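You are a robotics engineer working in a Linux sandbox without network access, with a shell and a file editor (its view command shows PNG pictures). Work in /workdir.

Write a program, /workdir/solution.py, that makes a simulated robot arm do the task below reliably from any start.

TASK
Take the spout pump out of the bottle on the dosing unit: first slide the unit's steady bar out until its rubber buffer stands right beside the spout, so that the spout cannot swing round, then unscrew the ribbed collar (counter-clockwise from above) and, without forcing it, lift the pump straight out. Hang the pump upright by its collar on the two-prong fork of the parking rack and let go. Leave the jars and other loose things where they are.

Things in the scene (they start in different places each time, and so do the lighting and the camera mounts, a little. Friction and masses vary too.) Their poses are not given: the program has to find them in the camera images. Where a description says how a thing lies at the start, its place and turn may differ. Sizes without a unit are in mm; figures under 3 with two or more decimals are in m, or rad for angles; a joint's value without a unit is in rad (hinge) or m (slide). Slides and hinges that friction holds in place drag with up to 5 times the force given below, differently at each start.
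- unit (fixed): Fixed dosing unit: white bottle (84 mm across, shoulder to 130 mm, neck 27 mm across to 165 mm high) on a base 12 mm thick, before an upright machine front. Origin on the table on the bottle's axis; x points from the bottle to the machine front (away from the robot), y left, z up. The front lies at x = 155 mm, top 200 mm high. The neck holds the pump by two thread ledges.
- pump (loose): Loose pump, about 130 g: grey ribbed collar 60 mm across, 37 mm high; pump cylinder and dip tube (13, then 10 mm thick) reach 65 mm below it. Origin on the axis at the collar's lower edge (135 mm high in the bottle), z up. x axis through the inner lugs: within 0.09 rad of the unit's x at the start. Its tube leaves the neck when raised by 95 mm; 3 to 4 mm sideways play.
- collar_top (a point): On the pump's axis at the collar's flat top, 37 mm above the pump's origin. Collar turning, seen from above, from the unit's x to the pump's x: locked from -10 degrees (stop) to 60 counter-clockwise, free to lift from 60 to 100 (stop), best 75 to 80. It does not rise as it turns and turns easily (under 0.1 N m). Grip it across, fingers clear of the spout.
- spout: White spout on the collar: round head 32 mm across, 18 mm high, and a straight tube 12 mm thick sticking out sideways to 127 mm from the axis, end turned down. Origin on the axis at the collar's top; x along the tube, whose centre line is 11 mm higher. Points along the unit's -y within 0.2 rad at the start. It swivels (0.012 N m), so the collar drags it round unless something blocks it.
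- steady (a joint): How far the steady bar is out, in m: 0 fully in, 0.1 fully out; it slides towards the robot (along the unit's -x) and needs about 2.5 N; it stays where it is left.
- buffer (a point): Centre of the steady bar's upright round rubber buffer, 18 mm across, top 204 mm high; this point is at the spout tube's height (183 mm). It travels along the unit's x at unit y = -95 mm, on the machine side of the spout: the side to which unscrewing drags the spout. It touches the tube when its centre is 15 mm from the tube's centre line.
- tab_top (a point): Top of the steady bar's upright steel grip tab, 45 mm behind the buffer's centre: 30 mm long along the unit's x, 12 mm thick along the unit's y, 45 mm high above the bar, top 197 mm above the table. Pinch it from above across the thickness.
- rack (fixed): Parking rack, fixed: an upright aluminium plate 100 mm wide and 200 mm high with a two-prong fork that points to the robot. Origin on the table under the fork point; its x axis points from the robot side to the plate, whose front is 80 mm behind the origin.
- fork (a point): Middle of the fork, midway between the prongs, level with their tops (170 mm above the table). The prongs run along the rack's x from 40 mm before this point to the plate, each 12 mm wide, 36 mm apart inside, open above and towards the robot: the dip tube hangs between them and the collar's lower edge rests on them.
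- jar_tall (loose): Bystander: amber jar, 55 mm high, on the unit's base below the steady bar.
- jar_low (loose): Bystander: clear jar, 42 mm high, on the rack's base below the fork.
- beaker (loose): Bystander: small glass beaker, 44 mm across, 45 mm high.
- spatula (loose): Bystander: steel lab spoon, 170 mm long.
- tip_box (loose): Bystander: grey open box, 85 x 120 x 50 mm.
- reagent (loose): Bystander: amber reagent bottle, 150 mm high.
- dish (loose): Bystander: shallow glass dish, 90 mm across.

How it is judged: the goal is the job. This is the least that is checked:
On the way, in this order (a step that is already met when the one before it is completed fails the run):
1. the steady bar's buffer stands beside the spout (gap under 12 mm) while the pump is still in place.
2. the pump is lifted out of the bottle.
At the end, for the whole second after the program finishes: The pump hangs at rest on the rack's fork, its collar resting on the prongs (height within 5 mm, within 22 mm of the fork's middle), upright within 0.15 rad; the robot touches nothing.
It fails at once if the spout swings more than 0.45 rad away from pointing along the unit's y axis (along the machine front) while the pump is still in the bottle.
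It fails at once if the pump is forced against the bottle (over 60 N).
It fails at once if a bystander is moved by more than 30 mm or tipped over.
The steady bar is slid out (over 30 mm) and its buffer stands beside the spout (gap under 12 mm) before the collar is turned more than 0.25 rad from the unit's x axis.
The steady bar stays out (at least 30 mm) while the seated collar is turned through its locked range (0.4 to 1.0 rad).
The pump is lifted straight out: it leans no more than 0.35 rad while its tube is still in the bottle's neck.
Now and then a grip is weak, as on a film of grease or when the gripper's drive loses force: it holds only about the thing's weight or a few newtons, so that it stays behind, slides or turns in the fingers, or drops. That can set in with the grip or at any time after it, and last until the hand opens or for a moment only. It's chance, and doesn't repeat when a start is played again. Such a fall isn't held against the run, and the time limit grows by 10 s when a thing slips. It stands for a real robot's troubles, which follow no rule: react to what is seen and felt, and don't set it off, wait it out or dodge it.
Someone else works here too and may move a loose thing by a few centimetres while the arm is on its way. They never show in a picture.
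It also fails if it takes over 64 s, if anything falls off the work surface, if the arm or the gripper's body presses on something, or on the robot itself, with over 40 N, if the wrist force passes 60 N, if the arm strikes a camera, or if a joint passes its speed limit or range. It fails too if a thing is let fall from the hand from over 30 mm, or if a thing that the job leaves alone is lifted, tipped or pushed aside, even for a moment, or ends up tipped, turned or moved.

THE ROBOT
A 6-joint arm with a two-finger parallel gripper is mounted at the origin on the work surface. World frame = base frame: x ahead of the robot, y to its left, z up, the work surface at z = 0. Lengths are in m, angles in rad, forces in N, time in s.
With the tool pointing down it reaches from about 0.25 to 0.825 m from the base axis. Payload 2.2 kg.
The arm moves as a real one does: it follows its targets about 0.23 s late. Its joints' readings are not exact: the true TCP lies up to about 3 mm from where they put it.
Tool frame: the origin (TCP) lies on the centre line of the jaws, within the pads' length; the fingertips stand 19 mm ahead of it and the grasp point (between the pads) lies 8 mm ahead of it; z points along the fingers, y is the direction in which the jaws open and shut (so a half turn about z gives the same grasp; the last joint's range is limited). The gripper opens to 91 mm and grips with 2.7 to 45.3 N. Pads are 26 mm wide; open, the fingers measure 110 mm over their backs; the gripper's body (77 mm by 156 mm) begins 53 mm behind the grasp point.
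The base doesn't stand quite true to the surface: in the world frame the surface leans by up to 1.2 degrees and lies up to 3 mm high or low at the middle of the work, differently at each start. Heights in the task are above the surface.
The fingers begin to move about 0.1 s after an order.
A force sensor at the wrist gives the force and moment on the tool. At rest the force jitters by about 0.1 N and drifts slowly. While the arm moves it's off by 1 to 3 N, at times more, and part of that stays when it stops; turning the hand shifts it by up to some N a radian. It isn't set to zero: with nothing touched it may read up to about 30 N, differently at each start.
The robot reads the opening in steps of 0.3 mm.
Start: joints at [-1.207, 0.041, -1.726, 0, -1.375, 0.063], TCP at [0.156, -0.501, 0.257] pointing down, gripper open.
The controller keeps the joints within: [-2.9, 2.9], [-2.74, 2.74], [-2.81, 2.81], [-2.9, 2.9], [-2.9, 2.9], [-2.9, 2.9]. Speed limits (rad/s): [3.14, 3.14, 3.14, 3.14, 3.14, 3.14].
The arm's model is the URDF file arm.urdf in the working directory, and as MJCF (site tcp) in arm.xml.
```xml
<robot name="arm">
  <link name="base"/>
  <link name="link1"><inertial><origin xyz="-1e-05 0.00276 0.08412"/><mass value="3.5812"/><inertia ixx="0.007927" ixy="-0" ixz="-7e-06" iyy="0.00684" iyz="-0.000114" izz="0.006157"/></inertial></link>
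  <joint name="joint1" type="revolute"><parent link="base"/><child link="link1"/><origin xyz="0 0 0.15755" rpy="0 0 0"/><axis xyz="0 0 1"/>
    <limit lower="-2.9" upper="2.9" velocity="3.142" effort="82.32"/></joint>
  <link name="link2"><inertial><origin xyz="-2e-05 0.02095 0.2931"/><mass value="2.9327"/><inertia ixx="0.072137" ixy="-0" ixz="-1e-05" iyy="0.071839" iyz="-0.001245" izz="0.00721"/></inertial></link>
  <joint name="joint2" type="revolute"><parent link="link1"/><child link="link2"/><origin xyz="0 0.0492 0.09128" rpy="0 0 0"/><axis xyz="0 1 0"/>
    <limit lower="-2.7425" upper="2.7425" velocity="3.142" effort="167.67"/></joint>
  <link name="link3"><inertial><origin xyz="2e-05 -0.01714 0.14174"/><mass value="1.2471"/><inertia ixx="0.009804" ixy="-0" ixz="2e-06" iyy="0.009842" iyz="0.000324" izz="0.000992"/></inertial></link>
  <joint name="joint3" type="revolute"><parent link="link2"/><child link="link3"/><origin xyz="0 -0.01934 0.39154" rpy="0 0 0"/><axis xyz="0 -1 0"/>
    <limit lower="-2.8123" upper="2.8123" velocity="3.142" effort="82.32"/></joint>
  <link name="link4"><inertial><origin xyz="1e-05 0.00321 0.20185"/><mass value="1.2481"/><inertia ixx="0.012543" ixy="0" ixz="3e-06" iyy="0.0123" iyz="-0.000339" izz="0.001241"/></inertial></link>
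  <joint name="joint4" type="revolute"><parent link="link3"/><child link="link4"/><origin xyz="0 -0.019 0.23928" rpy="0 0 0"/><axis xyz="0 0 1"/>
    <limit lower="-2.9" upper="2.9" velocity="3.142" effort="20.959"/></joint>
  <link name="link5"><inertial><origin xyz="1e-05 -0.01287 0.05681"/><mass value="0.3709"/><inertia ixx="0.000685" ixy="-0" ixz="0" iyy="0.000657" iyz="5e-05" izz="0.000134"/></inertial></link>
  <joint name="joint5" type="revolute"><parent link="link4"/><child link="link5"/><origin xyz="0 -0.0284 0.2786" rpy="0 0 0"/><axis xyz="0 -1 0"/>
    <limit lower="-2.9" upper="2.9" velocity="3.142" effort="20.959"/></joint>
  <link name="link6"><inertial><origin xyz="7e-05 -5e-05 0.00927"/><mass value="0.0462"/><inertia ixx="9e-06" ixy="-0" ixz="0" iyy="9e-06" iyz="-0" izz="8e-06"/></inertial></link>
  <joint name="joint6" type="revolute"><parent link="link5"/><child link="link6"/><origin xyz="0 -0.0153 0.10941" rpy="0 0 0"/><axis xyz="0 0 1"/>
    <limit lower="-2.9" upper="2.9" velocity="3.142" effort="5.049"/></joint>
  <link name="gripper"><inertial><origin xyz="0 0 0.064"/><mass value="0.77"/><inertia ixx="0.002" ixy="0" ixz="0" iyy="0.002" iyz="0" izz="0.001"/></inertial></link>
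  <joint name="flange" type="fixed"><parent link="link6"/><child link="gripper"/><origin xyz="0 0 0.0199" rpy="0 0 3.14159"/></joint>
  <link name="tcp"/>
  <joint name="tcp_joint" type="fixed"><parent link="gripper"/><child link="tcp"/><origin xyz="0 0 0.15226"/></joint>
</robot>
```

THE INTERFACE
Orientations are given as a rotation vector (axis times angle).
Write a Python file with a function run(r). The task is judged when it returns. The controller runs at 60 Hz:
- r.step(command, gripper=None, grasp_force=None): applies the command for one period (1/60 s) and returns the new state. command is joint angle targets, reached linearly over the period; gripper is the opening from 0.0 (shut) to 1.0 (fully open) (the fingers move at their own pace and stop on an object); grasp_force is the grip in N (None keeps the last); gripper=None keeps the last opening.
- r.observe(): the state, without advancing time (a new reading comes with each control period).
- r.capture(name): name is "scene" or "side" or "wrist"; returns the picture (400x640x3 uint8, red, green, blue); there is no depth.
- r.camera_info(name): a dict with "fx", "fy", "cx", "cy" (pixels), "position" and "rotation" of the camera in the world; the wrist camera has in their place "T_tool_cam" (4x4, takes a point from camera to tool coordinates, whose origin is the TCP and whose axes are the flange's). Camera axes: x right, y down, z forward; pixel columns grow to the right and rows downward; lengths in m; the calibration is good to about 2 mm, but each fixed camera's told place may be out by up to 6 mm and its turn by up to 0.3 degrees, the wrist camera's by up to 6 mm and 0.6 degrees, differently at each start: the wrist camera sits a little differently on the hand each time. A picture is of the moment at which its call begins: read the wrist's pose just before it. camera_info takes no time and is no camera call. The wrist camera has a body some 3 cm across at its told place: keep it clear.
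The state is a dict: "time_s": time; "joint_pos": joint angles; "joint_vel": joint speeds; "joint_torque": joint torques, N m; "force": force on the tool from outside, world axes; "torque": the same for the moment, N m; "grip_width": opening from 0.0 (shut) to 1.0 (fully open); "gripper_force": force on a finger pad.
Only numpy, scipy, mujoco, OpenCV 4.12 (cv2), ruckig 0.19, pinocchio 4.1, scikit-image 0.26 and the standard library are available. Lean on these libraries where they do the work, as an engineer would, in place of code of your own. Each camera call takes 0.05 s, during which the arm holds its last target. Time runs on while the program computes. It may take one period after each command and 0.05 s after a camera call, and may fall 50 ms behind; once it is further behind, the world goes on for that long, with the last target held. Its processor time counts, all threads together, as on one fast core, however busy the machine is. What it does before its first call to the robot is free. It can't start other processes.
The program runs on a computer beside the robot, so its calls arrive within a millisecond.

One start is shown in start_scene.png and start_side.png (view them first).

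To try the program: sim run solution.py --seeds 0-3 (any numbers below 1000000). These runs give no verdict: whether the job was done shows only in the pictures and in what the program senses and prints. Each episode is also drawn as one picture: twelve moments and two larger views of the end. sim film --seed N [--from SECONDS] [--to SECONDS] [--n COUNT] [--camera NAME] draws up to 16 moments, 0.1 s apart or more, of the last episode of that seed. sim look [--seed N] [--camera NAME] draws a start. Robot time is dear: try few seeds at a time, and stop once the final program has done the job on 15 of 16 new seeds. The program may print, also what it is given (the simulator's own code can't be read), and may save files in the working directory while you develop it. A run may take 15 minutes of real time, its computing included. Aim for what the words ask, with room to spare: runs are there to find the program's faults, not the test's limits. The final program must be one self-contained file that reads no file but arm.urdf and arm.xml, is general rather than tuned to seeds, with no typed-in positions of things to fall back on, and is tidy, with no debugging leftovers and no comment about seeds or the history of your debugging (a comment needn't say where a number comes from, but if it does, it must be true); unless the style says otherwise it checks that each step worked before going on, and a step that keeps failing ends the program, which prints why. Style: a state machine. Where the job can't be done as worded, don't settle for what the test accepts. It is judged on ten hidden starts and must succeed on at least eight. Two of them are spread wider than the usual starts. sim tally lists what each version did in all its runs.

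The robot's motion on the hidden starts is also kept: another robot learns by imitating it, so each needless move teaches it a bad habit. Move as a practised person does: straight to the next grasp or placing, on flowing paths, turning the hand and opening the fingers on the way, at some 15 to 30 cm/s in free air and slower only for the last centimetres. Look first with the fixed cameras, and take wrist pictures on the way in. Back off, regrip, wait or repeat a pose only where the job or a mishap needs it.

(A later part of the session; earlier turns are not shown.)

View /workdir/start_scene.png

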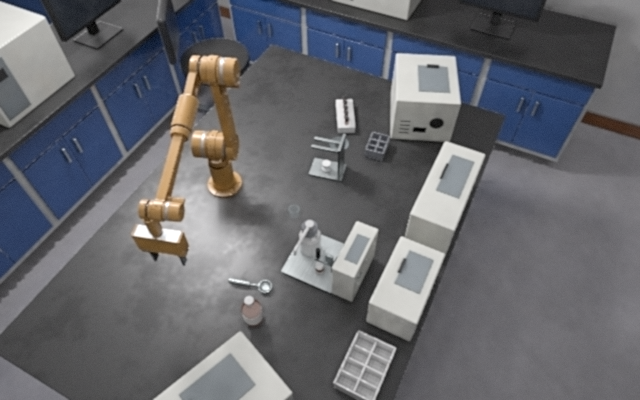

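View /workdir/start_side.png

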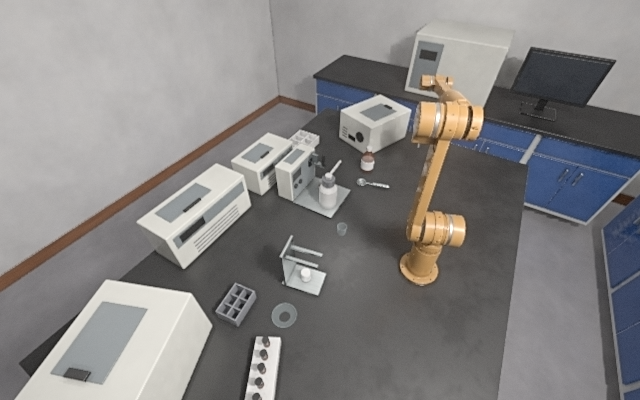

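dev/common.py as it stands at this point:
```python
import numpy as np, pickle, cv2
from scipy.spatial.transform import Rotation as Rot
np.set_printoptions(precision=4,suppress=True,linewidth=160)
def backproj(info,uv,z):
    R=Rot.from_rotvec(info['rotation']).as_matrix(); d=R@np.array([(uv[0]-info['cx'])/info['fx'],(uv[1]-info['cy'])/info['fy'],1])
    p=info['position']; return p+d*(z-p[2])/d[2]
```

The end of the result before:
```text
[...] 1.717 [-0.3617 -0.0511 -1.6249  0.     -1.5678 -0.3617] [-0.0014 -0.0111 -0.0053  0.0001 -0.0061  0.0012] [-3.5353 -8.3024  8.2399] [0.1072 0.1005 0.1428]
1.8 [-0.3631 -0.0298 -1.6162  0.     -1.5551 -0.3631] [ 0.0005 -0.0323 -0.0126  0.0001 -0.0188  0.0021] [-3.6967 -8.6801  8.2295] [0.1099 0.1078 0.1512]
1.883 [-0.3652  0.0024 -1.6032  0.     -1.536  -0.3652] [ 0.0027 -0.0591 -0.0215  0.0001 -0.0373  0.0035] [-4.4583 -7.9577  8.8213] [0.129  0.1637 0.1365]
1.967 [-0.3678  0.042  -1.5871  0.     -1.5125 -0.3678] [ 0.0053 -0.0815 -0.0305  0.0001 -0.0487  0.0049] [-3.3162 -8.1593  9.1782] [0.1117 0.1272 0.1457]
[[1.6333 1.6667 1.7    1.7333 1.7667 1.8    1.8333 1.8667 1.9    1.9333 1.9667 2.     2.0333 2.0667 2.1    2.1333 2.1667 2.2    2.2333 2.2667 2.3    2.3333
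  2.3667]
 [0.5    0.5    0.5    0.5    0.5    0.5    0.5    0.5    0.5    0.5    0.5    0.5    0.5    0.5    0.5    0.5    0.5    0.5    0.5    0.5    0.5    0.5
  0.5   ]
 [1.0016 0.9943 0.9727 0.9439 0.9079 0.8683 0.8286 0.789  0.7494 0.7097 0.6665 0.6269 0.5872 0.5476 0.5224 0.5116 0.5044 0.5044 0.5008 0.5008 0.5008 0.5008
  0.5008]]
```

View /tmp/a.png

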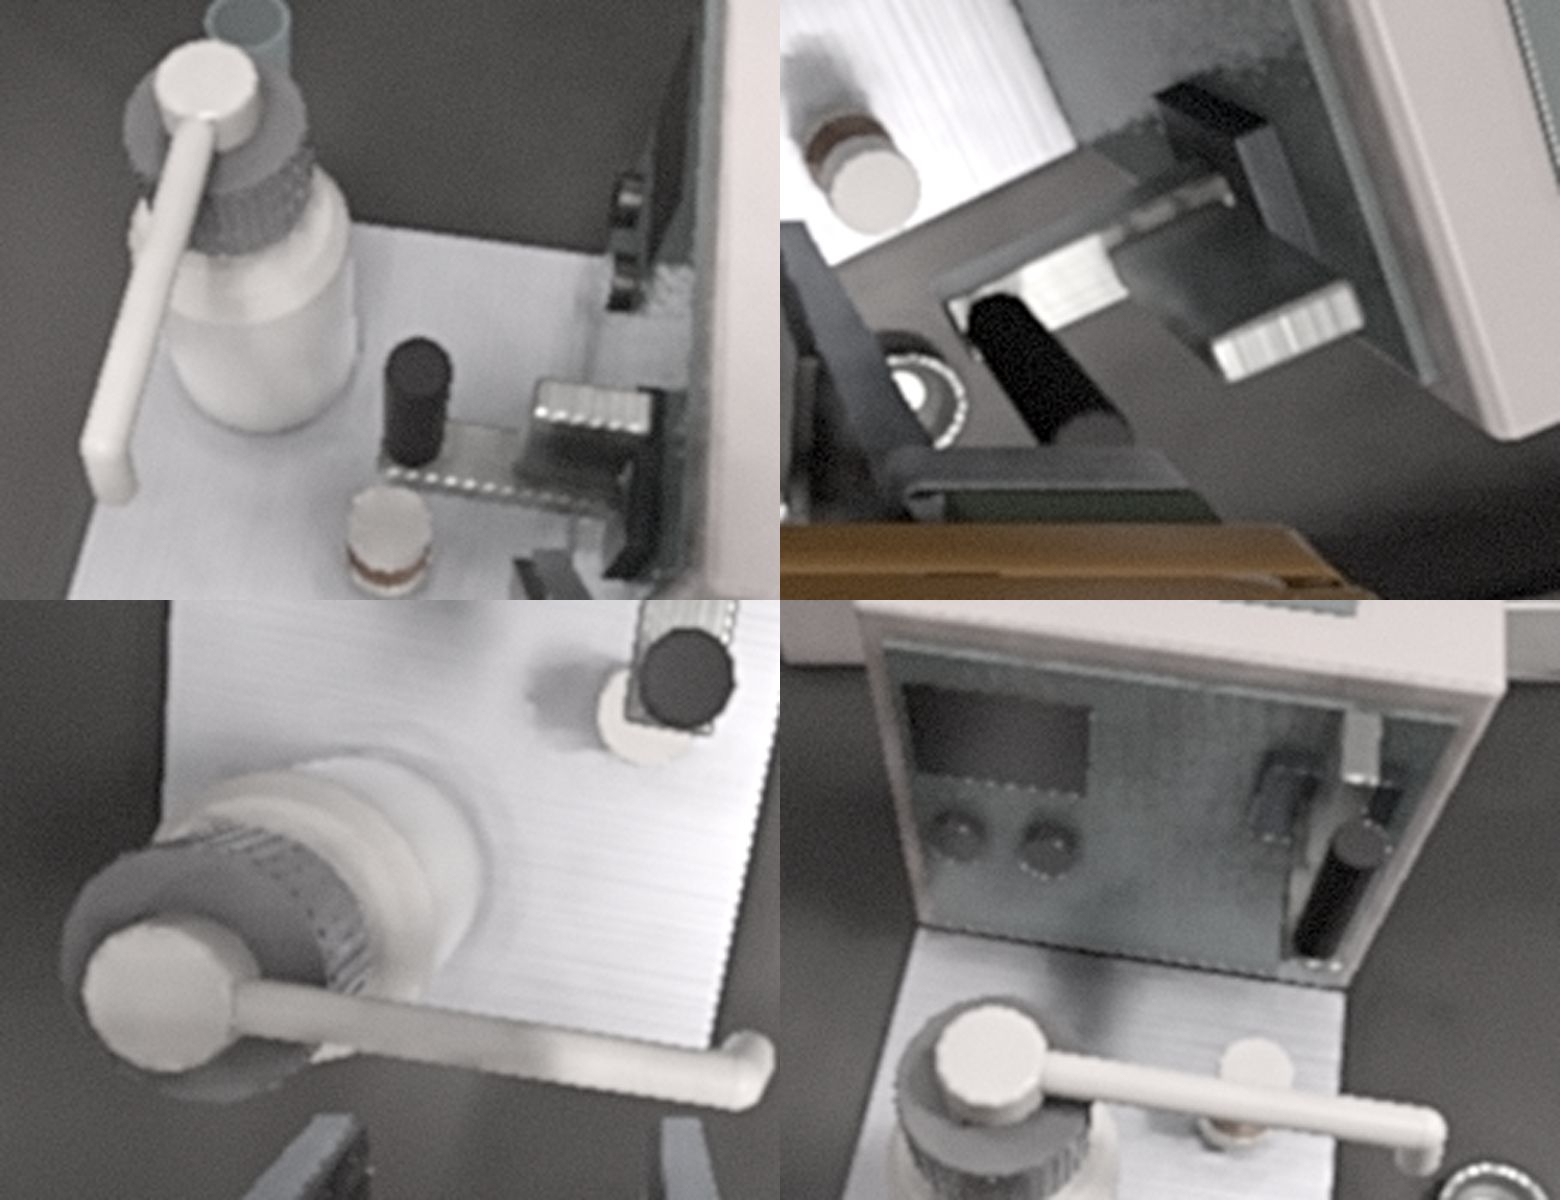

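```bash
cd /workdir; cat > dev/fing.py <<'E'
import sys; sys.path.insert(0,'dev')
from common import *
ims=[]
for s in (0,1,2,3,6,19):
    D=pickle.load(open(f'data/start_{s}.pkl','rb'));I=D['wrist_info'];T=np.linalg.inv(I['T_tool_cam'])
    im=cv2.resize(D['wrist'][220:380,50:550,::-1],None,fx=3,fy=3,interpolation=cv2.INTER_CUBIC)
    im=(255*(im/255.)**.7).astype(np.uint8)
    for sg in (1,-1):
        for p in ((13,45.5,19),(-13,45.5,19),(13,45.5,-3),(13,51.5,19),(13,45.5,-30),(38.5,45.5,-45)):
            x=T@np.r_[np.array(p)*[1,sg,1]/1000,1];u=(I['fx']*x[0]/x[2]+I['cx']-50+.5)*3;v=(I['fy']*x[1]/x[2]+I['cy']-220+.5)*3
            cv2.circle(im,(int(u),int(v)),3,(0,0,255),-1)
    ims.append(im)
cv2.imwrite('/tmp/a.png',np.vstack(ims[:3]));cv2.imwrite('/tmp/b.png',np.vstack(ims[3:]))
E
python dev/fing.py
```

View /tmp/a.png

View /tmp/b.png

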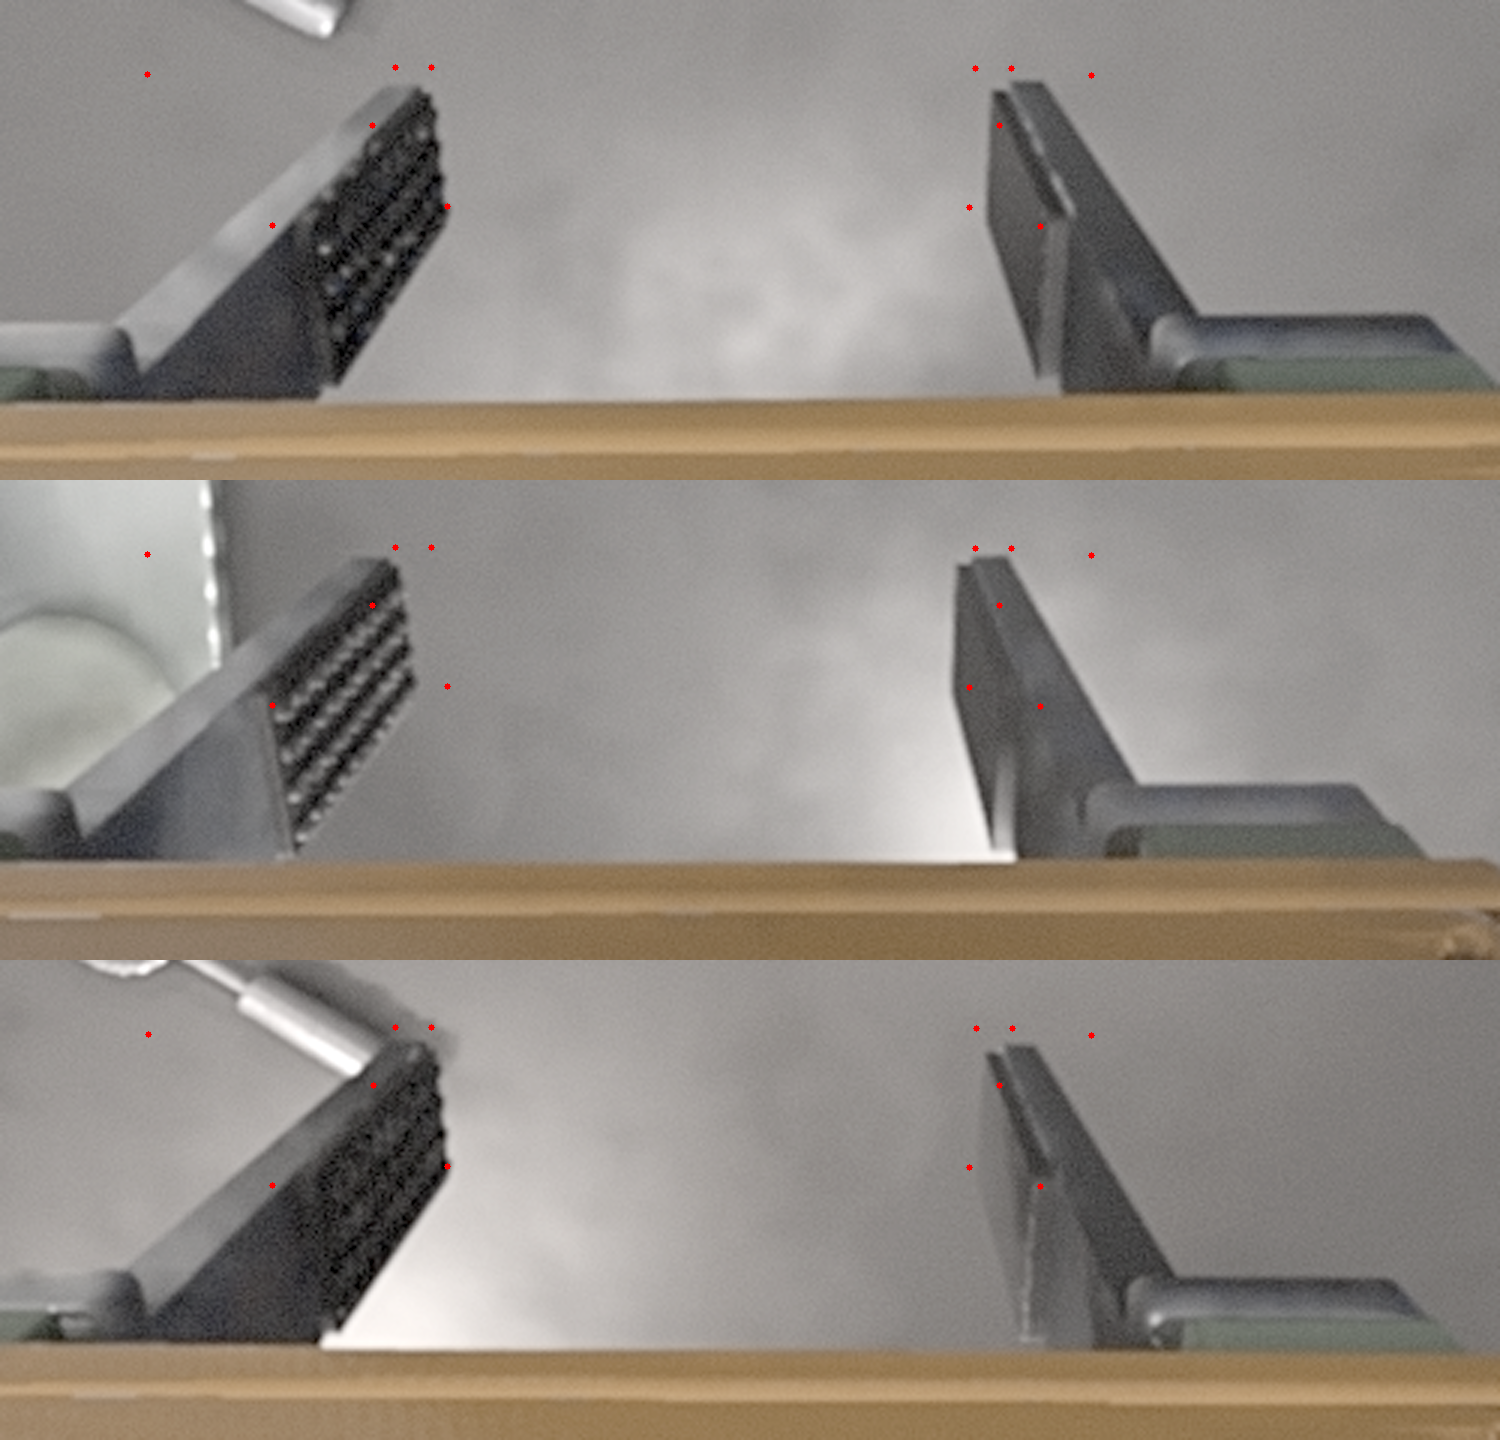

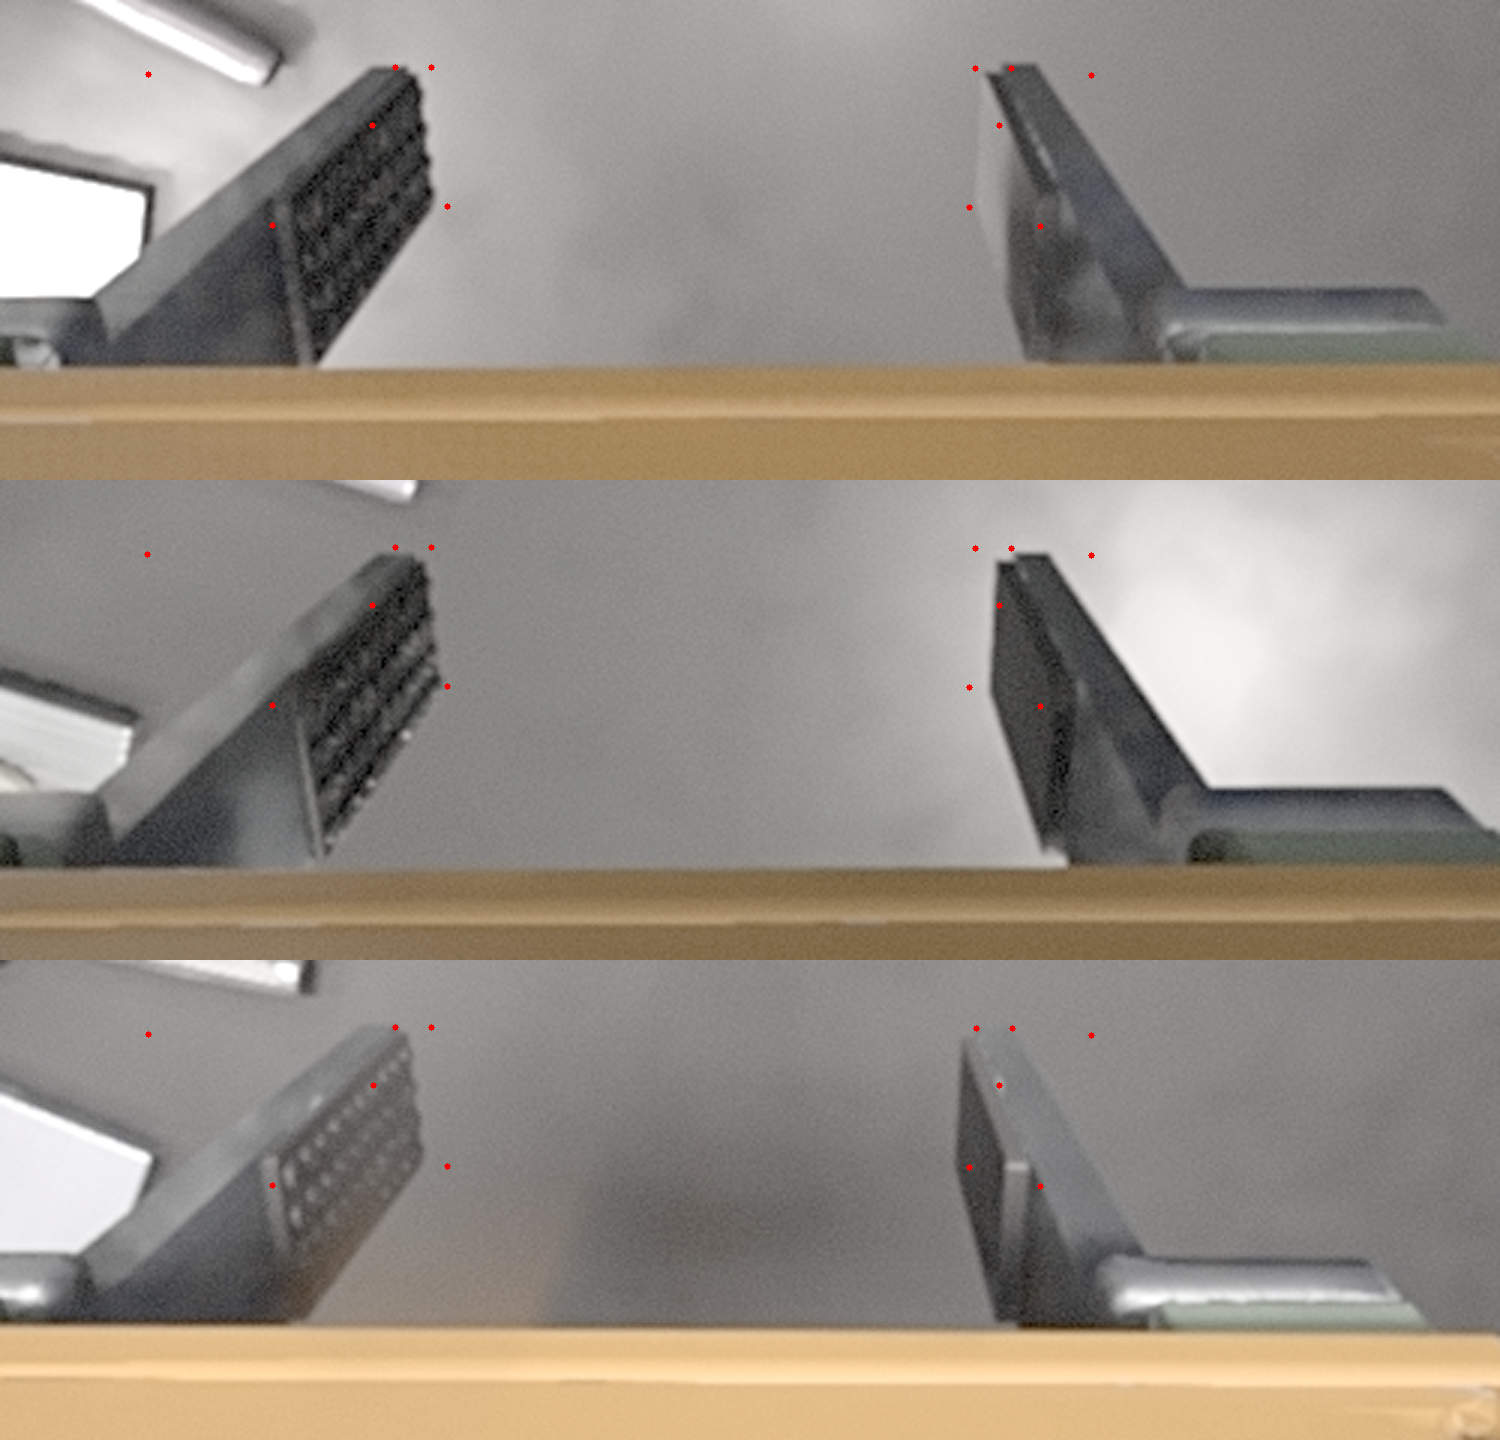

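```bash
cd /workdir; cat > dev/vision.py <<'E'
from collections import namedtuple

import cv2
import mujoco
import numpy as np
import pinocchio as pin
from scipy.spatial.transform import Rotation

cv2.setNumThreads(1)
MM = 1e-3
X, Y, Z = np.eye(3)
FULL_OPENING = 91 * MM


def pose(p=(0, 0, 0), rotvec=(0, 0, 0)):
    T = np.eye(4)
    T[:3, :3] = pin.exp3(np.asarray(rotvec, float))
    T[:3, 3] = p
    return T


def apply(T, points):
    return np.asarray(points, float) @ T[:3, :3].T + T[:3, 3]


def unit_vector(v):
    return v / np.maximum(np.linalg.norm(v, axis=-1, keepdims=True), 1e-12)


def yaw_of(T):
    return np.arctan2(T[1, 0], T[0, 0])


def wrap(angle):
    return (angle + np.pi) % (2 * np.pi) - np.pi


# ---------------------------------------------------------------- shapes (mm)

Box = namedtuple("Box", "low high fit", defaults=[True])
Rod = namedtuple("Rod", "start end radius fit", defaults=[True])

SHAPES = {
    "unit": [
        Box((-55, -140, 0), (155, 80, 12)),
        Box((155, -140, 0), (240, 80, 200)),
        Box((177.5, -91, 200), (227.5, 31, 200.5)),
        Rod((0, 0, 12), (0, 0, 115), 42),
        Rod((0, 0, 115), (0, 0, 135), 30, False),
    ],
    "bar": [
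        Rod((0, 0, 152), (0, 0, 204), 9),
        Box((30, -6, 152), (60, 6, 197)),
        Box((-10, -11, 144), (70, 11, 152), False),
    ],
    "pump": [
        Rod((0, 0, 0), (0, 0, 37), 30),
        Rod((0, 0, 37), (0, 0, 55), 16),
        Rod((16, 0, 48), (124, 0, 48), 6),
        Rod((127, 0, 30), (127, 0, 52), 6, False),
        Rod((0, 0, -65), (0, 0, 0), 5.5),
    ],
    "rack": [
        Box((-48, -50, 0), (100, 50, 10)),
        Box((80, -50, 10), (88, 50, 200)),
        Box((-40, 18, 160), (80, 30, 170)),
        Box((-40, -30, 160), (80, -18, 170)),
    ],
    "left": [Box((-15, -1, -30), (15, 10, 20), False), Box((-20, 3, -50), (20, 45, -22), False)],
    "right": [Box((-15, -10, -30), (15, 1, 20), False), Box((-20, -45, -50), (20, -3, -22), False)],
    "tool": [Box((-40, -85, -100), (11, 85, -44), False)],
}
FINGER_LINES = [
    ((11, 0, 19), (-11, 0, 19)),
    ((-11, 0, 17), (-11, 0, -8)),
    ((12.5, 3, 19), (12.5, 6, 19)),
    ((12.5, 6.5, 17), (12.5, 9.5, -24)),
    ((12.5, 13, -27), (12.5, 33, -27)),
]
BODY_LINES = [((10, -35, -45), (10, 35, -45))]


def edge_samples(shape, spacing):
    """Points on the shape's sharp edges: (point, tangent, normals of the two faces)."""
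    rows = []
    if isinstance(shape, Box):
        ends = np.array([shape.low, shape.high], float)
        for k in range(3):
            i, j = (k + 1) % 3, (k + 2) % 3
            length = ends[1, k] - ends[0, k]
            count = int(round(length / spacing))
            for a, b, n in np.ndindex(2, 2, count):
                p = np.zeros(3)
                p[[i, j, k]] = ends[a, i], ends[b, j], ends[0, k] + length * (n + 0.5) / count
                axes = np.eye(3)
                rows.append((p * MM, axes[k], axes[i] * (2 * a - 1), axes[j] * (2 * b - 1)))
    else:
        axis = unit_vector(np.subtract(shape.end, shape.start))
        u = unit_vector(np.cross(axis, Y))
        for angle in np.linspace(0, 2 * np.pi, int(12 + shape.radius), endpoint=False):
            out = np.cos(angle) * u + np.sin(angle) * np.cross(axis, u)
            for centre, cap in ((shape.start, -axis), (shape.end, axis)):
                rows.append(((centre + shape.radius * out) * MM, np.cross(axis, out), cap, out))
    return np.array(rows).reshape(-1, 4, 3)


def line_samples(lines, spacing=2.0):
    points, tangents = [], []
    for a, b in np.array(lines, float):
        count = int(np.clip(np.linalg.norm(b - a) / spacing, 3, 16))
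        points.append(np.linspace(a, b, count + 2)[1:-1] * MM)
        tangents.append(np.tile(unit_vector(b - a), (count, 1)))
    return np.vstack(points), np.vstack(tangents)


class Solids:
    """The shapes as MuJoCo geoms, for finding which model edges a camera can see."""

    def __init__(self):
        spec = mujoco.MjSpec()
        for name, shapes in SHAPES.items():
            body = spec.worldbody.add_body(name=name, mocap=True)
            for s in shapes:
                if isinstance(s, Box):
                    body.add_geom(type=mujoco.mjtGeom.mjGEOM_BOX, pos=np.add(s.low, s.high) * MM / 2,
                                  size=np.subtract(s.high, s.low) * MM / 2)
                else:
                    body.add_geom(type=mujoco.mjtGeom.mjGEOM_CYLINDER, size=[s.radius * MM, 0, 0],
                                  fromto=np.r_[s.start, s.end] * MM)
        self.model = spec.compile()
        self.data = mujoco.MjData(self.model)
        spacing = {"unit": 10.0, "rack": 6.0, "bar": 4.0, "pump": 4.0}
        self.edges = {name: np.vstack([edge_samples(s, spacing[name]) for s in SHAPES[name] if s.fit])
                      for name in spacing}

    def place(self, poses):
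        for i, name in enumerate(SHAPES):
            self.data.mocap_pos[i] = poses[name][:3, 3]
            mujoco.mju_mat2Quat(self.data.mocap_quat[i], poses[name][:3, :3].flatten())
        mujoco.mj_kinematics(self.model, self.data)
        mujoco.mj_comPos(self.model, self.data)

    def outline(self, name, T, eye):
        """Visible edge points and tangents of a body, in its own frame."""
        local_eye = apply(np.linalg.inv(T), eye)
        p, t, n1, n2 = self.edges[name].transpose(1, 0, 2)
        facing1, facing2 = (((local_eye - p) * n).sum(1) > 0 for n in (n1, n2))
        on_top = (n1[:, 2] > 0.9) | (n2[:, 2] > 0.9)
        keep = (facing1 != facing2) | (facing1 & on_top)
        points, tangents, outward = [p[keep]], [t[keep]], [(n1 + n2)[keep]]
        for s in SHAPES[name]:
            if isinstance(s, Rod) and s.fit:
                a, b, radius = np.array(s.start) * MM, np.array(s.end) * MM, s.radius * MM
                axis = unit_vector(b - a)
                side = np.cross(axis, local_eye - a)
                ratio = radius / max(np.linalg.norm(side), radius)
                side = unit_vector(side)
                line = np.linspace(a, b, int(np.linalg.norm(b - a) / (5 * MM)) + 2)[1:-1]
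                for sign in (-1, 1):
                    out = sign * np.sqrt(1 - ratio ** 2) * side + ratio * np.cross(side, axis)
                    points.append(line + radius * out)
                    tangents.append(np.tile(axis, (len(line), 1)))
                    outward.append(np.tile(out, (len(line), 1)))
        points, tangents, outward = map(np.vstack, (points, tangents, outward))
        rays = apply(T, points + 0.6 * MM * outward) - eye
        reach = np.linalg.norm(rays, axis=1)
        hit, geom = np.zeros(len(rays)), np.zeros(len(rays), np.int32)
        mujoco.mj_multiRay(self.model, self.data, eye.copy(), (rays / reach[:, None]).ravel(), None, 1, -1,
                           geom, hit, None, len(rays), 10.0)
        seen = (hit < 0) | (hit > reach)
        return points[seen], tangents[seen]


# ---------------------------------------------------------------- pictures

class Picture:
    """One camera picture with the pose of its mount (the tool, for the wrist camera)."""

    def __init__(self, rgb, info, tool, opening):
        self.tool, self.opening = tool, opening
        self.on_wrist = "T_tool_cam" in info
        self.told = None if self.on_wrist else pose(info["position"], info["rotation"])
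        self.focal = np.array([info["fx"], info["fy"]])
        self.centre = np.array([info["cx"], info["cy"]])
        self.rgb = rgb
        grey = cv2.cvtColor(rgb, cv2.COLOR_RGB2GRAY).astype(np.float32)
        self.grey = cv2.GaussianBlur(grey, (0, 0), 0.7)
        self.slope = self.edge_field(self.grey, 0.05)

    @staticmethod
    def edge_field(grey, soft):
        """Brightness gradient, squashed so that every clear edge has a length near 1."""
        log = cv2.log(grey + 30)
        gx, gy = (cv2.Sobel(log, cv2.CV_32F, i, 1 - i, scale=1 / 8) for i in (1, 0))
        size = cv2.sqrt(gx * gx + gy * gy + soft ** 2)
        return cv2.merge([gx / size, gy / size])

    def pixels(self, in_camera):
        return in_camera[..., :2] / in_camera[..., 2:] * self.focal + self.centre

    def edge_offsets(self, uv, normal, reach):
        """Distance along each normal to the nearest clear edge, and that edge's clarity."""
        steps = np.arange(-reach - 1, reach + 1.1, 0.5)
        tangent = normal[:, ::-1] * (-1, 1)
        line = uv[:, None] + steps[:, None] * normal[:, None]
        profile = sum(sample(self.grey, line + k * tangent[:, None]) for k in (-1.5, 0, 1.5)) / 3
        slope = np.abs(profile[:, 2:] - profile[:, :-2]) / (profile[:, 1:-1] + 30)
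        before, mid, after = slope[:, :-2], slope[:, 1:-1], slope[:, 2:]
        clarity = mid ** 2 / (mid ** 2 + 0.03 ** 2)
        merit = (mid > before) * (mid >= after) * clarity * np.sqrt(mid) * np.exp(-(steps[2:-2] / reach) ** 2 * 1.5)
        best = np.arange(len(uv)), merit.argmax(1)
        bend = np.maximum(2 * mid[best] - before[best] - after[best], 1e-9)
        offset = steps[2:-2][best[1]] + np.clip(0.25 * (after[best] - before[best]) / bend, -0.5, 0.5)
        return offset, clarity[best] * (merit[best] > 0)


def sample(image, uv):
    return cv2.remap(image, uv.astype(np.float32), None, cv2.INTER_LINEAR, borderMode=cv2.BORDER_REPLICATE)


def rectangle(box, sign=1, sides="xXyY"):
    """Sides of a box's top face as (x, y, z, axis, sign of the brightness slope)."""
    rows = []
    for side in sides:
        axis, upper = "xy".index(side.lower()), side.isupper()
        low, high = box.low[1 - axis], box.high[1 - axis]
        for along in np.linspace(low, high, int((high - low) / 14) + 2)[1:-1]:
            across = (box.high if upper else box.low)[axis]
            x, y = (along, across) if axis else (across, along)
            rows.append((x * MM, y * MM, round(box.high[2], -1) * MM, axis, -sign if upper else sign))
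    return rows


def plan_search(pictures, name, count=3):
    """Likely table poses of the unit or the rack, from its level edges seen in plan view."""
    s = SHAPES[name]
    if name == "unit":
        marks = rectangle(s[0], sides="xyY") + rectangle(s[1]) + rectangle(s[2], -1)
    else:
        marks = (rectangle(s[0], sides="xyY") + rectangle(s[1], sides="xX")
                 + rectangle(s[2], sides="yY") + rectangle(s[3], sides="yY"))
    cell, border = 4 * MM, 72
    xs, ys = np.arange(0.25, 0.78, cell), np.arange(-0.52, 0.52, cell)
    yaws = np.arange(-0.8, 0.81, 0.1 if name == "rack" else 0.08)
    total = np.zeros((len(yaws), len(ys), len(xs)), np.float32)
    for picture in pictures:
        K = np.diag(np.r_[picture.focal, 1])
        K[:2, 2] = picture.centre
        fields = {}
        for z in {m[2] for m in marks}:
            grid = np.array([[cell, 0, xs[0] - border * cell], [0, cell, ys[0] - border * cell], [0, 0, z], [0, 0, 1]])
            plan = cv2.warpPerspective(picture.grey, K @ np.linalg.inv(picture.told)[:3] @ grid,
                                       (len(xs) + 2 * border, len(ys) + 2 * border),
                                       flags=cv2.INTER_LINEAR | cv2.WARP_INVERSE_MAP, borderMode=cv2.BORDER_REPLICATE)
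            fields[z] = cv2.split(picture.edge_field(cv2.GaussianBlur(plan, (0, 0), 0.6), 0.06))
        for k, yaw in enumerate(yaws):
            c, n = float(np.cos(yaw)), float(np.sin(yaw))
            slopes = {z: (c * gx + n * gy, c * gy - n * gx) for z, (gx, gy) in fields.items()}
            score = np.zeros_like(total[k])
            for x, y, z, axis, sign in marks:
                i, j = border + round((n * x + c * y) / cell), border + round((c * x - n * y) / cell)
                (np.add if sign > 0 else np.subtract)(score, slopes[z][axis][i:i + len(ys), j:j + len(xs)], out=score)
            total[k] += cv2.dilate(score, np.ones((5, 5), np.uint8))
    found = []
    best = cv2.blur(total.max(0), (3, 3))
    for _ in range(count):
        i, j = np.unravel_index(best.argmax(), best.shape)
        found.append((best[i, j] / len(marks) / len(pictures), xs[j], ys[i], yaws[total[:, i, j].argmax()]))
        best[max(i - 10, 0):i + 11, max(j - 10, 0):j + 11] = -np.inf
    return found
E
cat > dev/t_coarse.py <<'E'
import sys,time,glob; sys.path.insert(0,'dev')
from common import *
from vision import *
print(mujoco.__version__)
for s in range(24):
    D=pickle.load(open(f'data/start_{s}.pkl','rb'))
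    t=time.process_time()
    P=[Picture(D[c],D[c+'_info'],np.eye(4),0) for c in ('scene','side')]
    u=plan_search(P,'unit');k=plan_search(P,'rack')
    print(s,np.round(u[0],3),round(u[1][0],2),np.round(k[0],3),np.round(k[1],2),round(time.process_time()-t,3))
E
python dev/t_coarse.py; python -c "import mujoco; print(mujoco.mj_multiRay.__doc__)"
```

```text
3.10.0
0 [ 0.681  0.382  0.26  -0.16 ] 0.35 [ 0.725  0.43  -0.052  0.1  ] [ 0.41  0.47 -0.05  0.1 ] 0.434
1 [ 0.723  0.394 -0.276  0.16 ] 0.35 [ 0.789  0.57   0.304 -0.   ] [ 0.46  0.53  0.31 -0.  ] 0.305
2 [ 0.768  0.354  0.232 -0.16 ] 0.37 [ 0.808  0.586 -0.072 -0.2  ] [ 0.45  0.63 -0.08 -0.2 ] 0.232
3 [ 0.711  0.426 -0.16   0.08 ] 0.4 [ 0.747  0.374  0.228 -0.1  ] [ 0.42  0.33  0.24 -0.2 ] 0.266
4 [ 0.766  0.39   0.288 -0.16 ] 0.36 [ 0.718  0.554 -0.232 -0.1  ] [ 0.42  0.51 -0.23 -0.1 ] 0.325
5 [ 0.672  0.422 -0.076 -0.08 ] 0.31 [ 0.691  0.438  0.26  -0.2  ] [ 0.4   0.39  0.27 -0.2 ] 0.324
6 [ 0.773  0.53   0.256 -0.08 ] 0.34 [ 0.768  0.43  -0.22  -0.1  ] [ 0.43  0.39 -0.22 -0.1 ] 0.227
7 [ 0.717  0.47  -0.052 -0.16 ] 0.35 [0.718 0.51  0.108 0.1  ] [0.41 0.47 0.11 0.2 ] 0.235
8 [0.752 0.418 0.192 0.16 ] 0.35 [ 0.782  0.526 -0.14  -0.   ] [ 0.43  0.48 -0.14 -0.  ] 0.258
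9 [ 0.624  0.514 -0.184  0.08 ] 0.32 [0.803 0.566 0.232 0.2  ] [0.47 0.61 0.24 0.2 ] 0.242
10 [ 0.741  0.458  0.268 -0.16 ] 0.34 [ 0.753  0.562 -0.088  0.1  ] [ 0.43  0.52 -0.09  0.1 ] 0.246
11 [ 0.814  0.37   0.304 -0.16 ] 0.38 [ 0.748  0.502 -0.256 -0.1  ] [ 0.44  0.46 -0.25 -0.1 ] 0.242
12 [ 0.742  0.486 -0.1   -0.08 ] 0.38 [ 0.821  0.402  0.32  -0.2  ] [ 0.47  0.45  0.32 -0.2 ] 0.246
13 [ 0.696  0.398 -0.14  -0.08 ] 0.33 [ 0.792  0.426  0.224 -0.2  ] [ 0.46  0.38  0.23 -0.2 ] 0.234
14 [ 0.81   0.382 -0.228  0.16 ] 0.41 [0.878 0.57  0.256 0.1  ] [0.52 0.53 0.26 0.1 ] 0.244
15 [ 0.793  0.474  0.32  -0.16 ] 0.41 [ 0.822  0.574 -0.172 -0.   ] [ 0.45  0.53 -0.17 -0.  ] 0.24
16 [ 0.697  0.498 -0.132 -0.08 ] 0.37 [0.864 0.526 0.152 0.1  ] [0.5  0.57 0.16 0.1 ] 0.234
17 [ 0.698  0.518  0.22  -0.08 ] 0.35 [ 0.7    0.542 -0.22   0.1  ] [ 0.4   0.59 -0.22  0.1 ] 0.24
18 [ 0.73   0.47  -0.048 -0.16 ] 0.33 [ 0.775  0.47   0.324 -0.   ] [ 0.46  0.43  0.32 -0.  ] 0.255
19 [ 0.728  0.45  -0.156 -0.16 ] 0.34 [ 0.759  0.498  0.324 -0.   ] [ 0.46  0.45  0.32 -0.  ] 0.271
20 [ 0.733  0.434 -0.308 -0.   ] 0.39 [0.887 0.43  0.2   0.2  ] [0.48 0.39 0.2  0.2 ] 0.275
21 [ 0.741  0.53   0.084 -0.16 ] 0.35 [ 0.733  0.514 -0.18  -0.2  ] [ 0.44  0.47 -0.17 -0.2 ] 0.246
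22 [ 0.674  0.406 -0.096  0.08 ] 0.33 [0.846 0.578 0.276 0.1  ] [0.47 0.53 0.27 0.1 ] 0.237
23 [ 0.796  0.398  0.192 -0.16 ] 0.37 [ 0.807  0.558 -0.224 -0.1  ] [ 0.45  0.51 -0.22 -0.1 ] 0.233
mj_multiRay(m: mujoco._structs.MjModel, d: mujoco._structs.MjData, pnt: typing.Annotated[numpy.typing.NDArray[numpy.float64], "[3, 1]"], vec: typing.Annotated[numpy.typing.NDArray[numpy.float64], "[m, 1]"], geomgroup: typing.Annotated[numpy.typing.NDArray[numpy.uint8], "[6, 1]"] | None, flg_static: bool, bodyexclude: typing.SupportsInt | typing.SupportsIndex, geomid: typing.Annotated[numpy.typing.NDArray[numpy.int32], "[m, 1]", "flags.writeable"], dist: typing.Annotated[numpy.typing.NDArray[numpy.float64], "[m, 1]", "flags.writeable"], normal: typing.Annotated[numpy.typing.NDArray[numpy.float64], "[m, 1]", "flags.writeable"] | None, nray: typing.SupportsInt | typing.SupportsIndex, cutoff: typing.SupportsFloat | typing.SupportsIndex) -> None

Intersect multiple rays emanating from a single point, compute normals if given. Similar semantics to mj_ray, but vec, normal and dist are arrays. Geoms further than cutoff are ignored.
```

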